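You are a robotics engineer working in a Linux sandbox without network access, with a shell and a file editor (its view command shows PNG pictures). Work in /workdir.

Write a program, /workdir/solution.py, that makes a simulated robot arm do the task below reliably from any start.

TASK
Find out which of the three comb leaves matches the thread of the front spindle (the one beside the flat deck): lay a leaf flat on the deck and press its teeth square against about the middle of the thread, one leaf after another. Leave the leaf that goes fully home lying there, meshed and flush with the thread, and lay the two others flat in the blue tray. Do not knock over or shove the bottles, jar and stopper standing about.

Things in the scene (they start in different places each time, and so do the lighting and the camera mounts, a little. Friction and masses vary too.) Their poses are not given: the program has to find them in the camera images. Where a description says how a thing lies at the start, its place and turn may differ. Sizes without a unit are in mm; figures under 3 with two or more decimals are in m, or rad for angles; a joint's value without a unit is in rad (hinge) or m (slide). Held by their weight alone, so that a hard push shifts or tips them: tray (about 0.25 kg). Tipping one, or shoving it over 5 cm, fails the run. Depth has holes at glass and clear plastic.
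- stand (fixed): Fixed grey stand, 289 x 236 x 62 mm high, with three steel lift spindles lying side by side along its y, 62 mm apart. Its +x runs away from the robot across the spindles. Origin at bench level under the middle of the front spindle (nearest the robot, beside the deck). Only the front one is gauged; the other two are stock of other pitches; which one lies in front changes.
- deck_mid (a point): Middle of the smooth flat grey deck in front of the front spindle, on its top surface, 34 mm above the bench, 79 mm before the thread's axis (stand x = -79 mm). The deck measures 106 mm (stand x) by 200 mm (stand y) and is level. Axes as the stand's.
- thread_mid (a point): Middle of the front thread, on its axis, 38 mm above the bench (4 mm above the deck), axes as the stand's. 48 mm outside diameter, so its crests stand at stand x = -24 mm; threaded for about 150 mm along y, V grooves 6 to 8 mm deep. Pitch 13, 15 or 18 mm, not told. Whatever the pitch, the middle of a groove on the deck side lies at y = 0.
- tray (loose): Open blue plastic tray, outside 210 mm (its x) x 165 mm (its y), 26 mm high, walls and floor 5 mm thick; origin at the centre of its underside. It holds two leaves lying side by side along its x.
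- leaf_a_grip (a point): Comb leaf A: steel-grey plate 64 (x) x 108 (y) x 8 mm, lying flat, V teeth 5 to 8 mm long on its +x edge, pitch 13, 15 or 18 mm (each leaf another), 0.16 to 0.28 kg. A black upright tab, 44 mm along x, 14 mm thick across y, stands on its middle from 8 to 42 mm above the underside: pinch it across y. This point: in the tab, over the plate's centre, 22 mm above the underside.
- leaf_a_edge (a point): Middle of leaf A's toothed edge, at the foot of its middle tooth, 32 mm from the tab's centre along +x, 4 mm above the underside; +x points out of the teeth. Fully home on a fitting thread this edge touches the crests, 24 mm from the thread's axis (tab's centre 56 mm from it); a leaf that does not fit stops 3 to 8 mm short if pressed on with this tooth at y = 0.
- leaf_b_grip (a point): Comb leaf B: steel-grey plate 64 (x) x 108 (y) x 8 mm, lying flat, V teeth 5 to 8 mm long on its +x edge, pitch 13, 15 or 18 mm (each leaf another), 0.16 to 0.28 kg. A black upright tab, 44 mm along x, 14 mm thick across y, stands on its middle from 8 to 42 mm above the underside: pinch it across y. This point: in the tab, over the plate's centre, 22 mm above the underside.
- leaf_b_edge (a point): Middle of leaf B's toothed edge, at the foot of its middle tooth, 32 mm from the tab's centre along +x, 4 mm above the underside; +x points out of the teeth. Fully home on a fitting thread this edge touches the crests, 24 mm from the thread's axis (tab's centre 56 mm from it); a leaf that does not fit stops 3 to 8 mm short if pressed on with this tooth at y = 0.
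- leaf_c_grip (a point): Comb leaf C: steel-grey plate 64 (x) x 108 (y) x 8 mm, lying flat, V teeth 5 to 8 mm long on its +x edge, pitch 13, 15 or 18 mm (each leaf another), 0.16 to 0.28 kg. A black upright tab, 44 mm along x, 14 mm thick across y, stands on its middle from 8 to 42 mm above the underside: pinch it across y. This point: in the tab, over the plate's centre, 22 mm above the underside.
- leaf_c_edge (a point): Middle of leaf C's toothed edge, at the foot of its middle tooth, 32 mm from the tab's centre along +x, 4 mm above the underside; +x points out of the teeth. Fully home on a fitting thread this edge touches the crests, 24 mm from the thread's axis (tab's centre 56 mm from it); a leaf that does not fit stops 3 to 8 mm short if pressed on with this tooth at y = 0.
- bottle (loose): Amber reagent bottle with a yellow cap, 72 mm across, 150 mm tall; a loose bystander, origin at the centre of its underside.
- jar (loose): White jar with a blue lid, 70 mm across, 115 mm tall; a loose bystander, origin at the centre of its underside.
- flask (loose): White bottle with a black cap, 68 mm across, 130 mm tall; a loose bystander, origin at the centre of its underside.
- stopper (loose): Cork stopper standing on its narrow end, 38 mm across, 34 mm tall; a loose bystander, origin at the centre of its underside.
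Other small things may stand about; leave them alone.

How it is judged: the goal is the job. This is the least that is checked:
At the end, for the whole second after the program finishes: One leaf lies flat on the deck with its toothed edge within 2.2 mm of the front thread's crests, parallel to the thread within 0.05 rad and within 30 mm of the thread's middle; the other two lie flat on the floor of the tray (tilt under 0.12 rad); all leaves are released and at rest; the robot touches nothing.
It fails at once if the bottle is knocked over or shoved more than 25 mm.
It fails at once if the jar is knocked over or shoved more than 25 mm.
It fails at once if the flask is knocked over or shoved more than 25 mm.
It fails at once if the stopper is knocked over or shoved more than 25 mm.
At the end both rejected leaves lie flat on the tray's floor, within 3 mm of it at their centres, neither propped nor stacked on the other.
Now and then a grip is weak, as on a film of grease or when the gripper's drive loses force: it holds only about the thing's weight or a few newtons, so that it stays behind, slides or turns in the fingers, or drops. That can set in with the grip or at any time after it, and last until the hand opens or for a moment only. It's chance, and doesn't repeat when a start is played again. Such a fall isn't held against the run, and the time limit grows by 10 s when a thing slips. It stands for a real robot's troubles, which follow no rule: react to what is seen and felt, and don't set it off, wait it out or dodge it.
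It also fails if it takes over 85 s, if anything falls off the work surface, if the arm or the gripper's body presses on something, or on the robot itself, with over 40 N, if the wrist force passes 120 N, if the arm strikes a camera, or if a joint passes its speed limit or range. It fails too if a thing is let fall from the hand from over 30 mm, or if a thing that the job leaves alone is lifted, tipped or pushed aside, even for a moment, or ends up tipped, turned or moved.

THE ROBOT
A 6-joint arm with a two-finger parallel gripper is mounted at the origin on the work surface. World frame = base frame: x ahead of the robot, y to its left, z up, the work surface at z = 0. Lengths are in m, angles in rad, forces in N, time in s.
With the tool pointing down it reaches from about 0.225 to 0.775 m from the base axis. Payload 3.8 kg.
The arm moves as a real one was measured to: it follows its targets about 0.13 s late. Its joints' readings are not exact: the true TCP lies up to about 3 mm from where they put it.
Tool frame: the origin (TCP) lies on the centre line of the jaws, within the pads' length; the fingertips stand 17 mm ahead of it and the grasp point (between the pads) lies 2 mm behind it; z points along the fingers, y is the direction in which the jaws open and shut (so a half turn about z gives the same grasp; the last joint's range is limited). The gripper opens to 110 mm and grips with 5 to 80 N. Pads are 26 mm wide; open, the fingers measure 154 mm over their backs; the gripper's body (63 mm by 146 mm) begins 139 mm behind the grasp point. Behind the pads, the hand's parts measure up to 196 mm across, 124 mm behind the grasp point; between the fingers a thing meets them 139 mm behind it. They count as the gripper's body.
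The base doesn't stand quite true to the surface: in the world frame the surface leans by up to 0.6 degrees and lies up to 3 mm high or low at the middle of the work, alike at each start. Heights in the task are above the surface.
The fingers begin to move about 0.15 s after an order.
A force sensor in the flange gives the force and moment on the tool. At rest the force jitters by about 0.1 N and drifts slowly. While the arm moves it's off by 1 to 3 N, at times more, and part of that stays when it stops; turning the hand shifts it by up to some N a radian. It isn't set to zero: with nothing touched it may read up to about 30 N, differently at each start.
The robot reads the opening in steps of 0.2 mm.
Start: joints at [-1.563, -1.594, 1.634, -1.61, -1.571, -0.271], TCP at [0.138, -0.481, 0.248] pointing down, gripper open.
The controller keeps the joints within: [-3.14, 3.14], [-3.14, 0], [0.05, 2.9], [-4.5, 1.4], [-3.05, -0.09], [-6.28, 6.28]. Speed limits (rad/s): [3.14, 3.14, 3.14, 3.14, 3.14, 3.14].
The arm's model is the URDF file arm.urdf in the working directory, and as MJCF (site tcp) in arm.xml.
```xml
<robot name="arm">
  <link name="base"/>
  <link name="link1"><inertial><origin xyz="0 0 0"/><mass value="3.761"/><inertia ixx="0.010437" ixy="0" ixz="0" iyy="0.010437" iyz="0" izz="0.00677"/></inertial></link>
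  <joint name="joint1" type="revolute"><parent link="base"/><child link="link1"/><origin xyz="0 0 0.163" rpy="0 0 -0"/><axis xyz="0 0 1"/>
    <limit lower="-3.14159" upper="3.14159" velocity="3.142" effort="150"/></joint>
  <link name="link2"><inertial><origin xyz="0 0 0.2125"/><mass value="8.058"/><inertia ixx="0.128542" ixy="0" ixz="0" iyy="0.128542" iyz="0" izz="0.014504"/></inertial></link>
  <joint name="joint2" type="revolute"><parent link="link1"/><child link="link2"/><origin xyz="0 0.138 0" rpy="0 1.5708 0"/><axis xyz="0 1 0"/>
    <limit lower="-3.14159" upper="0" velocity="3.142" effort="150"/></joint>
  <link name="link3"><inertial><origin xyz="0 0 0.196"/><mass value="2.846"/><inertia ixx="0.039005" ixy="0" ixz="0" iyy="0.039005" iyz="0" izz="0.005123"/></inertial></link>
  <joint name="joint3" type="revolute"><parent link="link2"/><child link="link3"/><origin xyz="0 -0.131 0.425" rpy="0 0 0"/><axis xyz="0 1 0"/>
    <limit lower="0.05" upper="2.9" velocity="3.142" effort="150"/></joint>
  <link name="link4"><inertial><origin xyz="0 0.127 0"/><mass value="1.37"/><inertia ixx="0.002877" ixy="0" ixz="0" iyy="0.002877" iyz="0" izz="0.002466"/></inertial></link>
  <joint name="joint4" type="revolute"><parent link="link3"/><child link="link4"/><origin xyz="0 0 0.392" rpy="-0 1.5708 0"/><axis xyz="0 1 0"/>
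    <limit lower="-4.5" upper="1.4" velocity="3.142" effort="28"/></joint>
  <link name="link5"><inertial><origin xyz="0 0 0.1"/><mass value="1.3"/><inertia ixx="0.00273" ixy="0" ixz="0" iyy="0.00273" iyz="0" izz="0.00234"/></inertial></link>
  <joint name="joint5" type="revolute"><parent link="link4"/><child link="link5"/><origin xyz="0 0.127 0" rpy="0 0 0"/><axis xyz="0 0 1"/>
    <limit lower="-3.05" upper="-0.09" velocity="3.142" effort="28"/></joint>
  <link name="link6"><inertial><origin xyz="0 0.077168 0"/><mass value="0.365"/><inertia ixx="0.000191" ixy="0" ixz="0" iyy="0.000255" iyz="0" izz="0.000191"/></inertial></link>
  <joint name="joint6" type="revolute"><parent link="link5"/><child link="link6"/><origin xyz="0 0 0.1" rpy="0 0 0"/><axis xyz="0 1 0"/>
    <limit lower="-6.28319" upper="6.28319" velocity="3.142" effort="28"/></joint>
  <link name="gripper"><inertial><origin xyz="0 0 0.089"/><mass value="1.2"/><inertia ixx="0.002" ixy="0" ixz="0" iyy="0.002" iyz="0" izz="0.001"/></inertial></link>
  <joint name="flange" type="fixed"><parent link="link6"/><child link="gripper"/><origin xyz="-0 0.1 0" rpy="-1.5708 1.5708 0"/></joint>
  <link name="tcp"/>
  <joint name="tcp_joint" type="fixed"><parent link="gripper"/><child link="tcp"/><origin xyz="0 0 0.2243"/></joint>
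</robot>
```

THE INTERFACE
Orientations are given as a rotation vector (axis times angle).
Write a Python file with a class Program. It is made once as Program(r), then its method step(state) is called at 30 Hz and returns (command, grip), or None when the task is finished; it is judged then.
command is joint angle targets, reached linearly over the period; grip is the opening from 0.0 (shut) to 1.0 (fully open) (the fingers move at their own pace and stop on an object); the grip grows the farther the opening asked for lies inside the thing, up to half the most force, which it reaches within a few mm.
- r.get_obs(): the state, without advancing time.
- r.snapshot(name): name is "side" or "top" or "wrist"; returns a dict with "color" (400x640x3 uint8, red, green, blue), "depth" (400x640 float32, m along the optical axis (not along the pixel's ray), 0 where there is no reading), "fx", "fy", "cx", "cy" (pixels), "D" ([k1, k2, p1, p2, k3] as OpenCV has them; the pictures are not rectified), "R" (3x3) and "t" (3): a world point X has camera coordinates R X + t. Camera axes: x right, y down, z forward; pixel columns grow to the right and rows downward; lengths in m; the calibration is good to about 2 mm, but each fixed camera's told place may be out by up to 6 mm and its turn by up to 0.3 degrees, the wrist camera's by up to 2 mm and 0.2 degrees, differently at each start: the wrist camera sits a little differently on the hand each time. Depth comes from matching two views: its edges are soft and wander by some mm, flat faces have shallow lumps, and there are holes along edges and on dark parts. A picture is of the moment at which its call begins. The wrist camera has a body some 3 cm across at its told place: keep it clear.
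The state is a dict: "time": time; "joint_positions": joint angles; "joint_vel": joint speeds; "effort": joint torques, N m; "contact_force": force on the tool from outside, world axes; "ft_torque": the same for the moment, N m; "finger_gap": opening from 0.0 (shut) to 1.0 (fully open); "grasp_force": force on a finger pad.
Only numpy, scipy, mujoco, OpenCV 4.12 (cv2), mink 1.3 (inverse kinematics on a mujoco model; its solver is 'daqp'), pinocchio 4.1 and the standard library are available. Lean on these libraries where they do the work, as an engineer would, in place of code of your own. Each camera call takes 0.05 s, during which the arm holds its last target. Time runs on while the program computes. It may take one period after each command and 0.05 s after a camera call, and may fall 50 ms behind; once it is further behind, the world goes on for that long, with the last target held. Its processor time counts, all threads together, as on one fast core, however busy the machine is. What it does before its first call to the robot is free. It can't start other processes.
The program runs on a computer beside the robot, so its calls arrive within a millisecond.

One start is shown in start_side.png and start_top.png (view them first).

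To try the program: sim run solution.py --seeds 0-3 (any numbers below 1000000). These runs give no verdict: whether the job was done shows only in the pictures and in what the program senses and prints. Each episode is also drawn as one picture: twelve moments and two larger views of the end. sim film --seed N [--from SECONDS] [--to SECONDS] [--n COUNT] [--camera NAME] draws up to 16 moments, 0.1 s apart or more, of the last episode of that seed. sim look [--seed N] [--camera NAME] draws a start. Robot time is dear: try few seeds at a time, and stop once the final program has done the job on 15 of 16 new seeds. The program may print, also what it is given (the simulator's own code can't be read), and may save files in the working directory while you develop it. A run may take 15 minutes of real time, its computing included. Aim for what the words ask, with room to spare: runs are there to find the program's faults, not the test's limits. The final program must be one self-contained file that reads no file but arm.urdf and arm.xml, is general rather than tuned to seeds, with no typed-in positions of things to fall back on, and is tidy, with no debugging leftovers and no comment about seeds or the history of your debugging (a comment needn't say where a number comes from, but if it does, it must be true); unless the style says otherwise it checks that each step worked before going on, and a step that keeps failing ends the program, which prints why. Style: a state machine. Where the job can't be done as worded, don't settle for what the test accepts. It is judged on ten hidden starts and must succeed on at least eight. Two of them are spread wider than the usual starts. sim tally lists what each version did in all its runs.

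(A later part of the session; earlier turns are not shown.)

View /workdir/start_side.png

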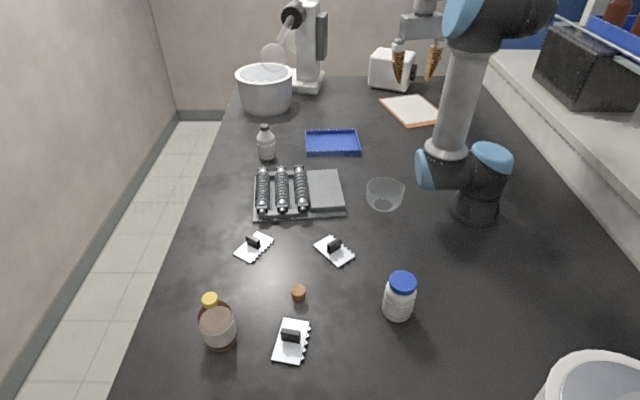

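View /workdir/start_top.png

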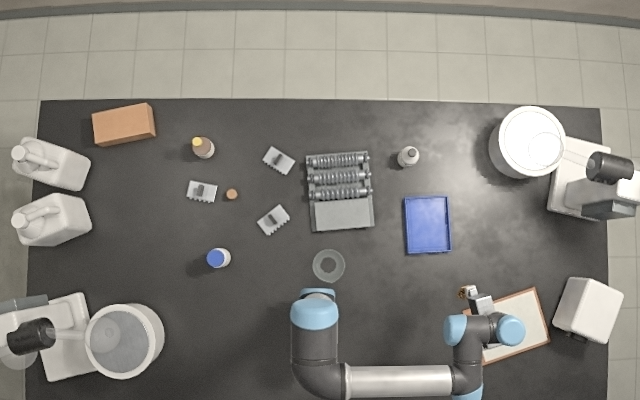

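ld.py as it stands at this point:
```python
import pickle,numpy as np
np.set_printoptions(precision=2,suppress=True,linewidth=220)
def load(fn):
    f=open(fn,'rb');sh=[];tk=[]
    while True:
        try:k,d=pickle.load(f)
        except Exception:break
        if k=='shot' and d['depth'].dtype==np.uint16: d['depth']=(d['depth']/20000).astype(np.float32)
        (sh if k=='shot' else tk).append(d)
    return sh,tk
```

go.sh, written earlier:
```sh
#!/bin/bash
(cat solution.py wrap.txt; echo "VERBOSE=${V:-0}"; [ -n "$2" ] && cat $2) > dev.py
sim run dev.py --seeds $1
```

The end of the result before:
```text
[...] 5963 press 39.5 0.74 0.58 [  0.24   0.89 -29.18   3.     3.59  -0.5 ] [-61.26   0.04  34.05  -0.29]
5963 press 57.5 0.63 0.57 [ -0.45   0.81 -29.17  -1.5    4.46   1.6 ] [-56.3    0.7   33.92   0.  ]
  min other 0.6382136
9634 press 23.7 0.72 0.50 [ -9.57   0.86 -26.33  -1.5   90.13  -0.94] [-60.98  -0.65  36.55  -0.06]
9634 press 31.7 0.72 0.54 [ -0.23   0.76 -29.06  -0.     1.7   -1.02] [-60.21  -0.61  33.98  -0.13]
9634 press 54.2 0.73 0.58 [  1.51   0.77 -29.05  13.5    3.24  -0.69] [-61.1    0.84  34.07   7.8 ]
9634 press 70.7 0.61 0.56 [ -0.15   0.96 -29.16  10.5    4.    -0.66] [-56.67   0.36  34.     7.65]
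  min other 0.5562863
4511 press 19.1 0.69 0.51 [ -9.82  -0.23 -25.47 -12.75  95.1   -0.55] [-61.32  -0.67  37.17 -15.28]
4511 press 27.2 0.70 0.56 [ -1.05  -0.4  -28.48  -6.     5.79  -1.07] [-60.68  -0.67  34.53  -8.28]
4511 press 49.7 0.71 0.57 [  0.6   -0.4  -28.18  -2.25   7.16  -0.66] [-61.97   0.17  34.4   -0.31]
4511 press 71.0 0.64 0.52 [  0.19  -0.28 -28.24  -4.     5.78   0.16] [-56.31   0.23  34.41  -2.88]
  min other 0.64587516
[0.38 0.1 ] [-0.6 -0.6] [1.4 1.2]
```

```bash
cd /workdir; cat > inj2.txt <<'E'
_B2 = Program
class Program(_B2):
    def __init__(s, r):
        super().__init__(r); s.todo = list(DROPS)
    def carry(s):
        if s.todo and s.leaf.fits is not True:
            k = s.todo[0]; T = None
            if k[0] == 'stand' and s.is_for_thread() and not s.is_lined_up() and relative(s.stand, s.leaf.pose)[1, 3] > .17: T = s.stand @ pose(k[1], k[2], CARRY_Z, k[3])
            if k[0] == 'leaf' and not s.is_for_thread():
                o = [l for l in s.leaves.values() if l.slot and l is not s.leaf]
                if o: T = o[0].pose @ pose(-np.sign(o[0].slot) * k[1], k[2], CARRY_Z, k[3])
            if T is not None:
                s.todo.pop(0); print('  inject', k)
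                h = s.hand_for(T); a, b = s.arm.target, s.arm.vector(h)
                c, ok = s.map.plan_carry(a[:2], b[:2], (a[3], b[3]), [])
                yield from s.move(h, CARRY_SPEED, c, turn_share)
                s.opening = .024; yield from s.wait(.3); s.opening = 0; yield from s.wait(1)
        return (yield from super().carry())
    def note_leaves(s, v):
        f = super().note_leaves(v)
        if s.action.__name__ == 'recover': print('    seen', f, 'tilt %.2f' % tilt_of(s.leaf.pose))
        return f
E
(cat inj2.txt; echo "DROPS=[('stand',-.14,0,0),('stand',-.02,.03,.4),('leaf',.045,.01,.2)]") > i1.txt; V=1 ./go.sh 10 i1.txt;  (cat inj2.txt; echo "DROPS=[('stand',-.08,.112,.4),('stand',-.14,.03,.9),('stand',-.05,.11,1.6)]") > i2.txt; V=1 ./go.sh 11 i2.txt
```

```text
seed 10: ran (77.23 s, 0.1 s of it while the program computed)
  peaks (forces smoothed over 0.04 s; joint_speed as a share of its limit): {'wrist_N': 18.38, 'joint_speed': 0.76}
  printed:
    data/r_2371862071.pkl
      inject ('stand', -0.14, 0, 0)
    [ 12.9 s] the 15 mm leaf slipped out of the fingers
        seen {0.015} tilt 0.01
    [ 21.8 s] 15 mm leaf: 5.0 mm from the crests
      inject ('stand', -0.02, 0.03, 0.4)
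    [ 35.0 s] the 13 mm leaf slipped out of the fingers
        seen {0.013} tilt 0.01
    [ 43.5 s] 13 mm leaf: 4.0 mm from the crests
      inject ('leaf', 0.045, 0.01, 0.2)
    [ 46.5 s] the 13 mm leaf slipped out of the fingers
        seen {0.015, 0.013} tilt 0.11
    [ 74.2 s] 18 mm leaf: 0.7 mm from the crests
    [ 75.9 s] 18 mm leaf let go: 0.3 mm from the crests, skew 0.002 rad
    [ 75.9 s] done: one leaf is home on the thread and two lie in the tray
    survey@0.0 look_at_tray@0.0 look_at_stand@1.5 look_for_leaves@3.8 grasp@6.7 lift@10.0 carry@10.8 recover@12.9 grasp@14.2 lift@16.9 carry@17.8 set_down@18.7 press@20.1 lift@21.8 carry@22.7 set_down@24.6 release@26.2 inspect@27.0 grasp@27.9 lift@31.7 carry@32.5 recover@35.0 grasp@36.2 lift@39.0 carry@39.7 set_down@40.3 press@41.8 lift@43.5 carry@44.4 recover@46.5 grasp@47.7 lift@50.4 carry@51.2 set_down@52.0 release@53.7 inspect@54.4 grasp@55.3 lift@58.1 carry@58.9 set_down@59.5 release@61.1 inspect@61.9 grasp@62.8 lift@66.9 carry@67.7 set_down@70.4 press@71.8 release@74.2 inspect@75.0 choose@75.9
    thread 0.018 [(0.015, False, [-51.7, -0.0, 5.4]), (0.013, False, [44.6, 0.7, 4.9]), (0.018, True, [0.3, 1.2, 1.7])]
seed 10 drawn, picture: /workdir/pics/film_15_10.png
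1 run
seed 11: ran (79.53 s, 0.14 s of it while the program computed)
  peaks (forces smoothed over 0.04 s; joint_speed as a share of its limit): {'wrist_N': 20.79, 'joint_speed': 0.85}
  printed:
    data/r_2531245479.pkl
      inject ('stand', -0.08, 0.112, 0.4)
    [ 12.9 s] the 13 mm leaf slipped out of the fingers
        seen {0.013} tilt 0.00
    [ 17.4 s] the 13 mm leaf slipped out of the fingers
        seen {0.013} tilt 0.00
      inject ('stand', -0.14, 0.03, 0.9)
    [ 23.7 s] the 13 mm leaf slipped out of the fingers
        seen {0.013} tilt 0.00
    [ 33.1 s] 13 mm leaf: 3.5 mm from the crests
      inject ('stand', -0.05, 0.11, 1.6)
    [ 48.7 s] the 18 mm leaf slipped out of the fingers
        seen {0.018} tilt 0.00
    [ 58.8 s] 18 mm leaf: 5.7 mm from the crests
    [ 76.6 s] 15 mm leaf: 0.5 mm from the crests
    [ 78.2 s] 15 mm leaf let go: 0.2 mm from the crests, skew -0.003 rad
    [ 78.2 s] done: one leaf is home on the thread and two lie in the tray
    survey@0.0 look_at_tray@0.0 look_at_stand@1.3 look_for_leaves@3.6 grasp@7.5 lift@10.7 carry@11.5 recover@12.9 grasp@14.2 lift@17.0 recover@17.4 grasp@18.7 lift@21.5 carry@22.3 recover@23.7 grasp@25.0 lift@27.8 carry@28.6 set_down@29.8 press@31.3 lift@33.1 carry@34.0 set_down@35.9 release@37.6 inspect@38.4 grasp@39.2 lift@43.3 carry@44.1 recover@48.7 grasp@50.0 lift@52.8 carry@53.7 set_down@55.9 press@57.4 lift@58.8 carry@59.7 set_down@61.7 release@63.4 inspect@64.1 grasp@65.1 lift@69.2 carry@70.0 set_down@72.7 press@74.2 release@76.6 inspect@77.4 choose@78.2
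    thread 0.015 [(0.013, False, [-51.9, -0.8, 4.8]), (0.015, True, [0.2, 0.3, -2.7]), (0.018, False, [44.1, -1.0, 5.0])]
seed 11 drawn, picture: /workdir/pics/film_16_11.png
1 run
```

```bash
cd /workdir; python3 v.py data/r_2531245479.pkl recover | tail -n +2; cp pics/m.png pics/m1.png; python3 v.py data/r_2371862071.pkl recover,inspect 10 63 | tail -n +2
```

View /workdir/pics/m.png

View /workdir/pics/m1.png

```text
14.2 recover 0.013 stand [-82.47 179.11   0.33 230.92  -1.85  -4.82]
18.7 recover 0.013 stand [-82.59 179.78   0.49 232.84   1.03  -1.73]
25.0 recover 0.013 stand [-200.43   24.32    0.35  701.74   -2.18   -0.82]
50.0 recover 0.018 stand [ -40.86  178.35    0.43 1681.06    0.18   -1.07]
14.2 recover 0.015 stand [-175.07    6.92    0.01   43.74   -9.23   -2.02]
27.9 inspect 0.015 stand [-188.85 -306.59    6.75   40.49   -5.57    3.64]
36.2 recover 0.013 stand [-69.82  18.29  33.76 -80.44  -1.36  -3.57]
47.7 recover 0.013 stand [-124.56 -305.39   11.21  282.33  111.45    9.21]
47.7 recover 0.015 stand [-189.45 -306.94    6.62   45.91   -9.87    3.25]
55.3 inspect 0.013 stand [ -92.9  -320.94    6.74   42.8    -8.99    2.55]
62.8 inspect 0.013 stand [ -92.64 -320.49    6.7    47.97   -1.87    1.43]
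62.8 inspect 0.015 stand [-188.8  -325.21    6.86   39.68   -7.22    5.19]
```

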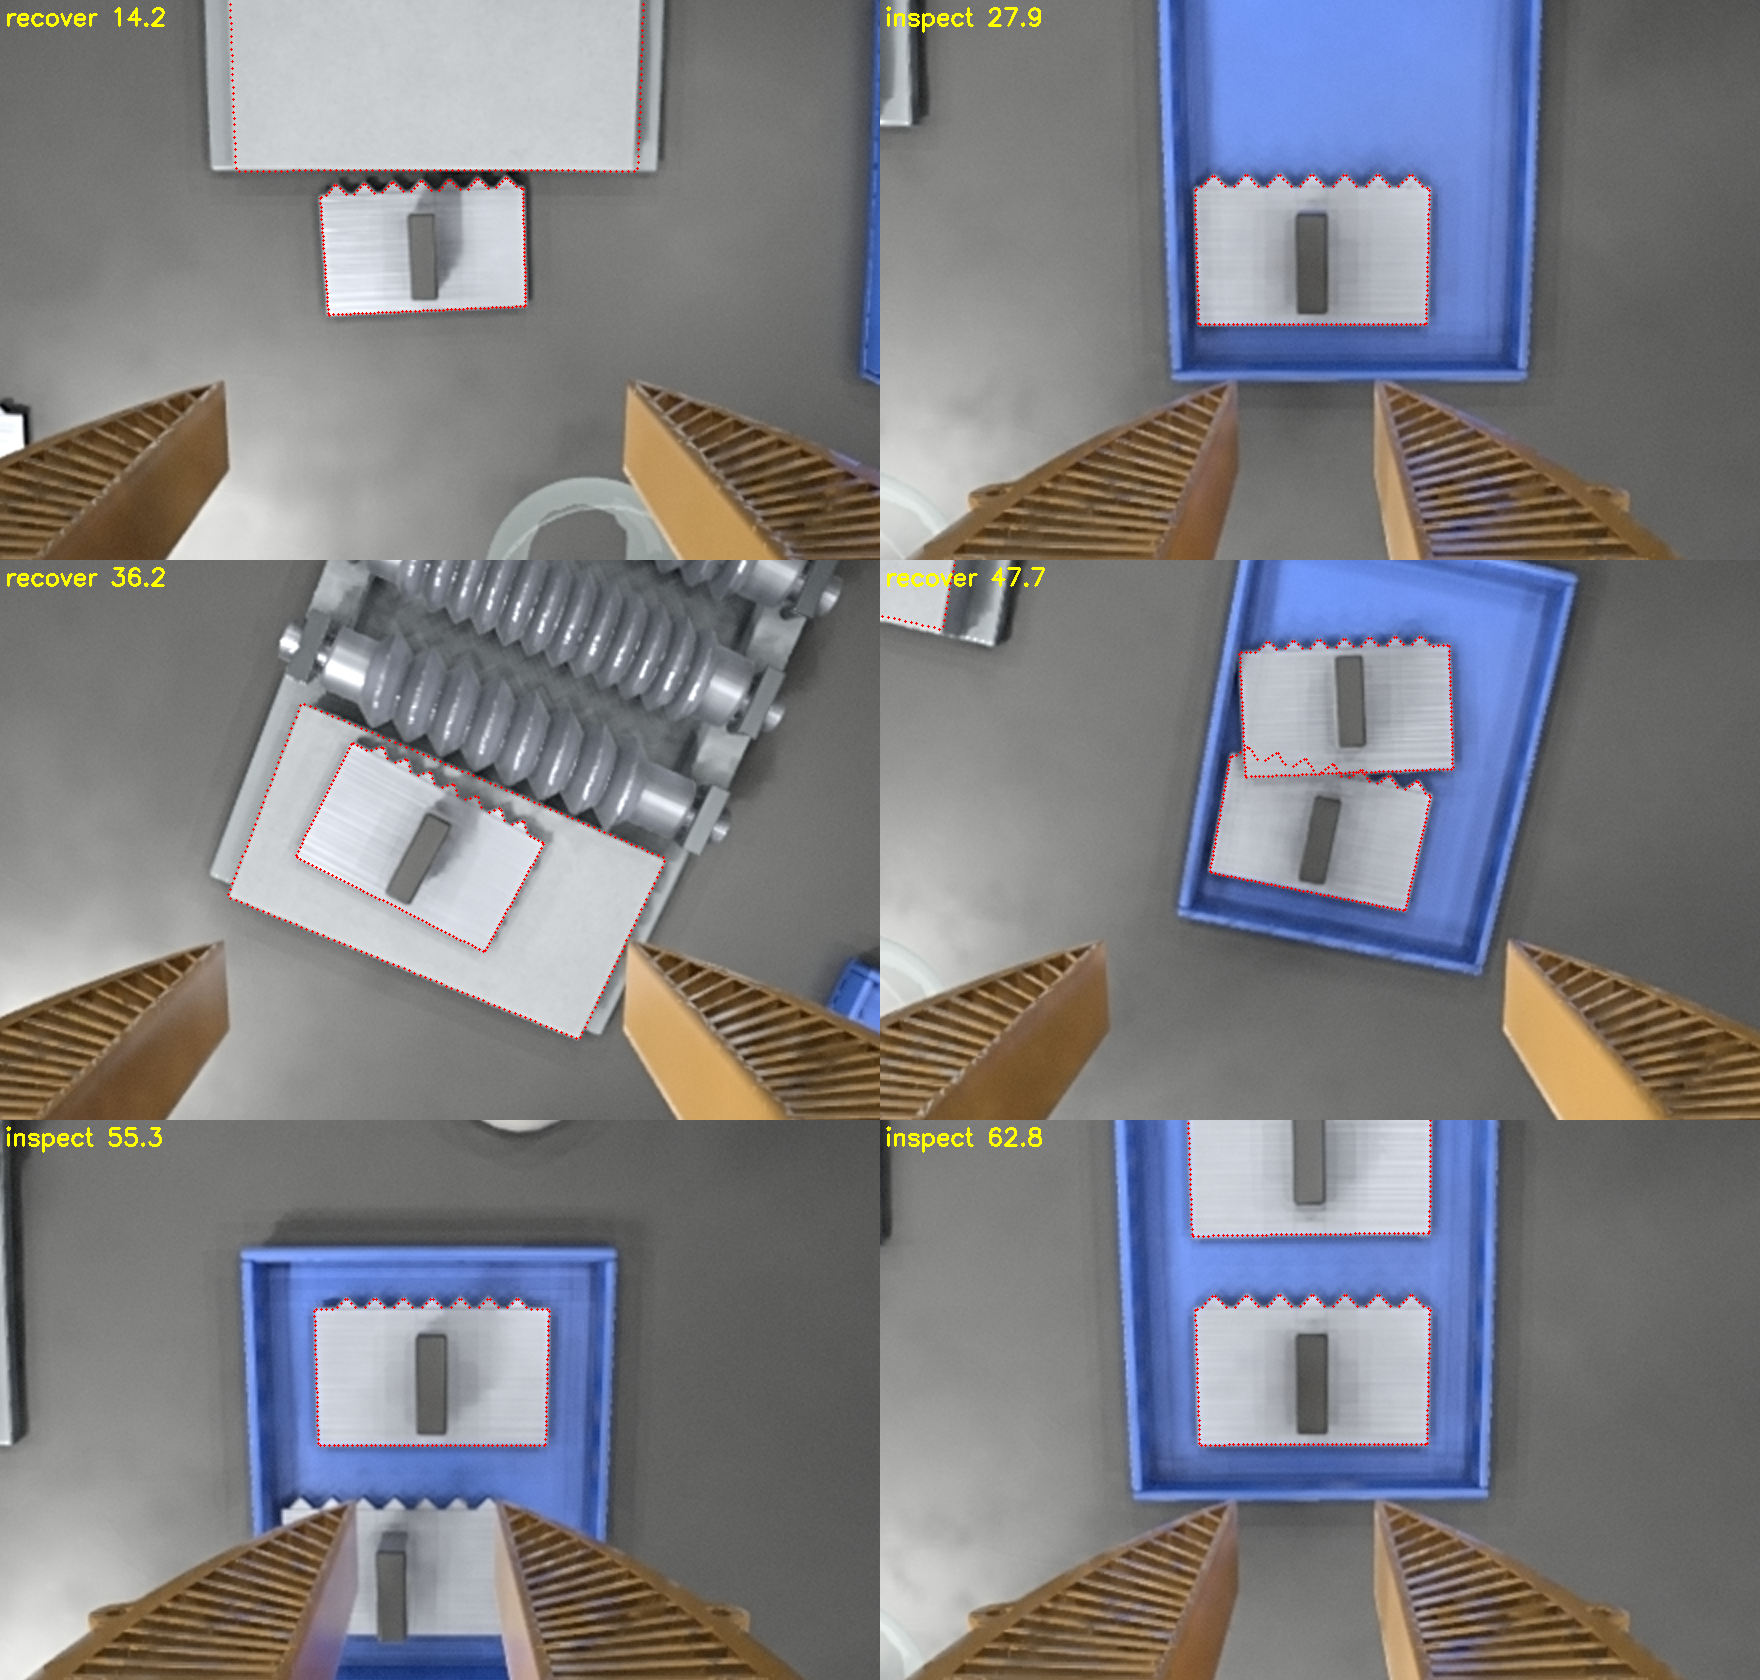

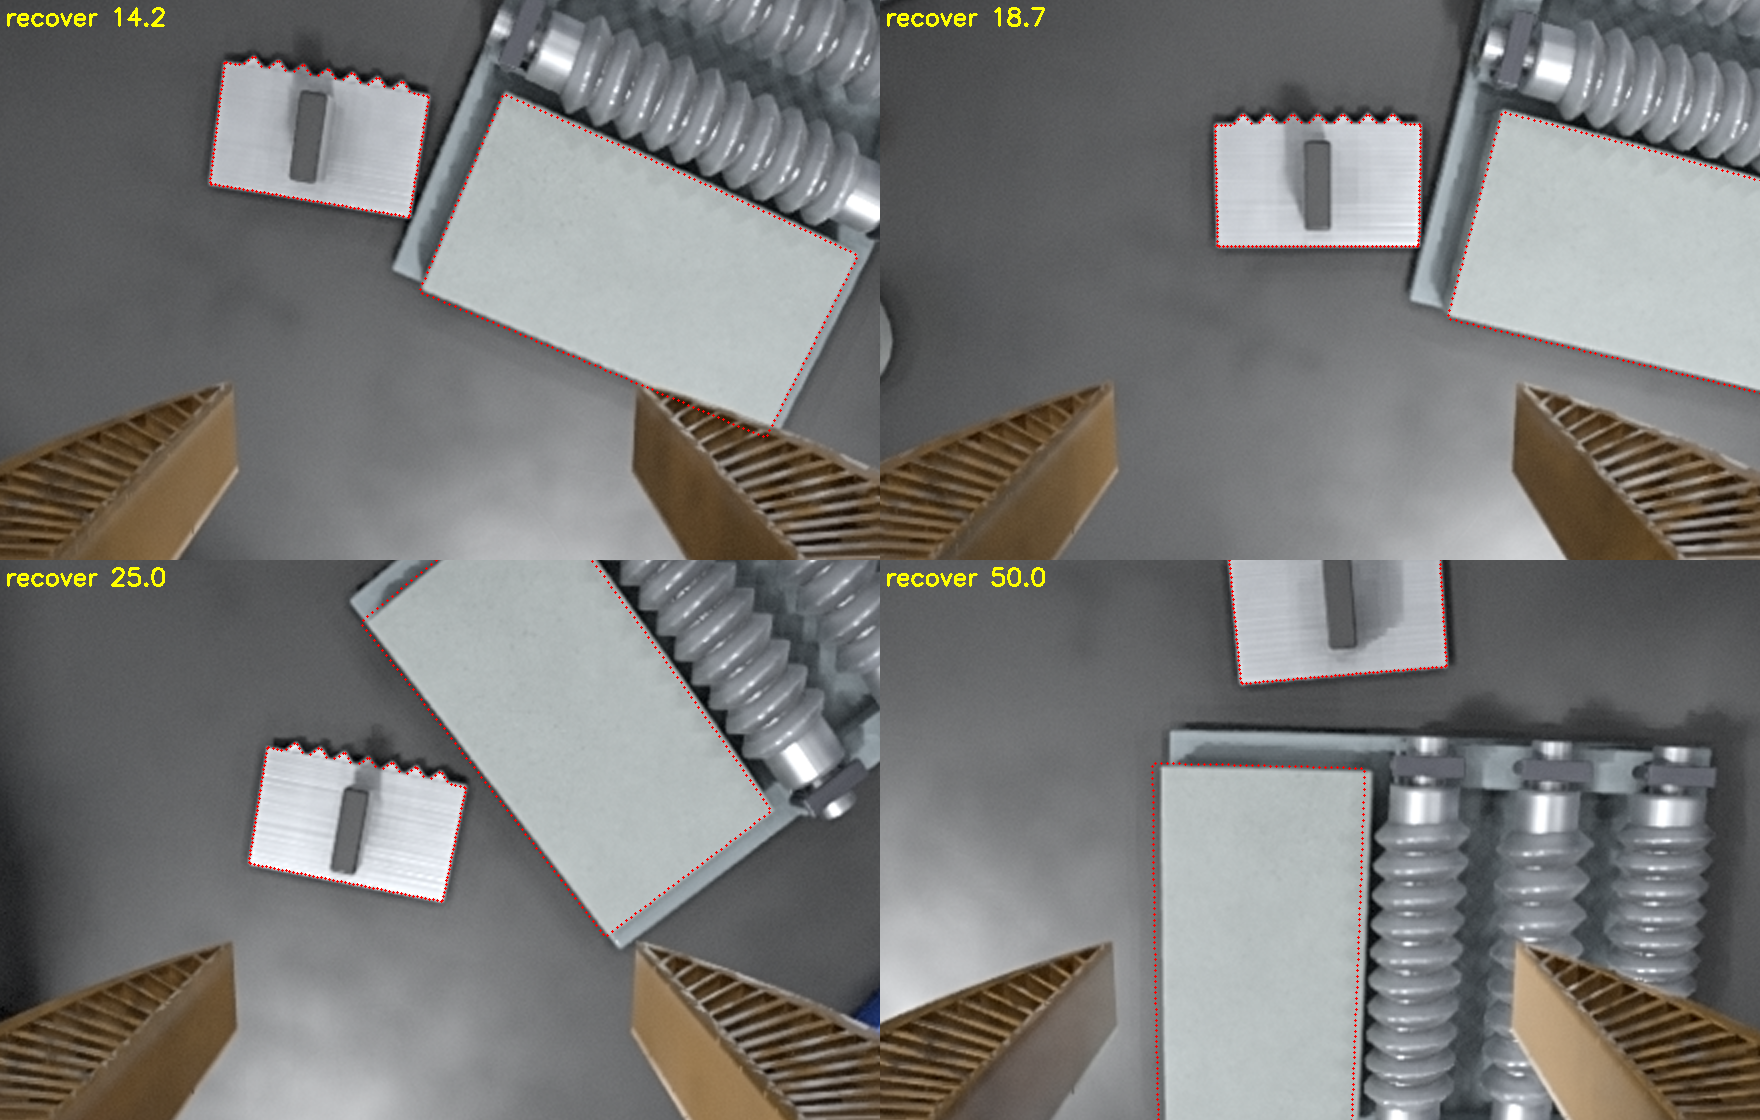

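```bash
cd /workdir; cat > t5.py <<'E'
import sys,glob,cv2,numpy as np,solution as S
from ld import load
orig=S.fit_outline;last=[None]
def spy(*a,**k): last[0]=orig(*a,**k);return last[0]
S.fit_outline=spy;ims=[]
for fn in sys.argv[1:]:
  sh,tk=load(fn)
  for s in sh:
    if s['state'] in('look_at_tray','recover'):
        v=S.View(s);T=(S.measure_tray if s['state']=='look_at_tray' else S.match_tray_rim)(v,s['tray']);m=last[0];r=S.relative(s['tray'],m.pose)
        print(fn[-8:-4],s['state'],'%.1f'%s['time'],'%.2f %.2f'%(m.score,m.seen),np.r_[r[:3,3],S.yaw_of(r)]*1000,T is not None)
        if '2071' in fn and s['time']<15 or s['state']=='look_at_tray' and len(ims)<2:
            im=s['color'][...,::-1].copy()
            for u in v.project(S.to_world(m.pose,np.c_[S.TRAY_OUTLINE[:,:2],0*S.TRAY_OUTLINE[:,0]])): cv2.circle(im,tuple(u.round().astype(int).tolist()),1,(0,0,255),-1)
            ims.append(np.hstack([im,cv2.cvtColor((v.blueness()*255).astype(np.uint8),8)]))
cv2.imwrite('pics/m.png',np.vstack(ims))
E
python3 t5.py data/r_*.pkl
```

View /workdir/pics/m.png

```text
5875 look_at_tray 1.5 0.50 1.00 [-6.37 -0.86 24.05 -0.47] True
5875 recover 60.5 0.56 0.51 [11.34 -1.41 26.    1.41] False
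5875 recover 61.9 0.51 0.24 [ 11.72  -3.19  26.   -10.78] False
5875 recover 64.1 0.58 0.48 [11.06 -1.22 26.    7.03] False
5875 recover 65.7 0.45 0.36 [ 12.56   1.97  26.   -44.53] False
5875 recover 67.2 0.46 0.37 [ 12.09   0.84  26.   -21.56] False
5875 recover 68.6 0.40 0.39 [10.87 -3.28 26.    7.97] False
5875 recover 70.8 0.47 0.35 [ 11.81   0.84  26.   -18.28] False
2429 look_at_tray 1.7 0.52 1.00 [  5.21  -3.53  24.99 -15.  ] True
0252 look_at_tray 1.6 0.49 1.00 [ 5.91  6.66 22.74 -9.38] True
5103 look_at_tray 1.6 0.49 1.00 [13.97  1.3  22.93 17.34] True
5963 look_at_tray 1.4 0.52 1.00 [ 3.01  2.62 26.13 15.  ] True
5963 recover 13.7 0.47 0.65 [-0.75 14.91 26.   -3.28] True
5963 recover 24.5 0.57 0.67 [ -3.09 -15.28  26.    -0.  ] True
5963 recover 30.3 0.00 0.00 [ -39.84  -39.84   26.   -199.22] False
9634 look_at_tray 1.6 0.49 1.00 [ 0.27  2.99 25.68  9.38] True
9634 recover 12.1 0.51 0.56 [13.69 -0.38 26.   -1.88] False
9634 recover 13.5 0.54 0.23 [ 11.81   5.53  26.   -12.66] False
9634 recover 35.5 0.57 0.73 [ -2.44   0.47  26.   -11.25] True
4511 look_at_tray 1.6 0.43 1.00 [-3.97 -4.9  23.75 10.78] True
4511 recover 29.2 0.36 0.71 [ 2.44 12.94 26.   10.78] False
4511 recover 61.2 0.00 0.00 [ -39.84  -39.84   26.   -199.22] False
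2071 look_at_tray 1.5 0.49 1.00 [ 8.47 -0.81 22.61  9.38] True
2071 recover 14.2 0.51 0.61 [-3.56 18.28 26.   -0.  ] True
2071 recover 36.2 0.52 0.33 [ 3.    0.28 26.   -0.  ] False
2071 recover 47.7 0.47 0.99 [ -0.66 -18.28  26.    -0.  ] True
5479 look_at_tray 1.3 0.51 1.00 [ 12.9    1.58  24.08 -19.69] True
5479 recover 14.2 0.51 0.27 [22.5  20.72 26.   -0.  ] False
5479 recover 18.7 0.03 0.07 [ -14.44   36.75   26.   -128.91] False
5479 recover 25.0 0.56 0.26 [ 1.78 15.94 26.   -0.47] False
5479 recover 50.0 0.03 0.07 [  7.41  37.69  26.   121.41] False
```

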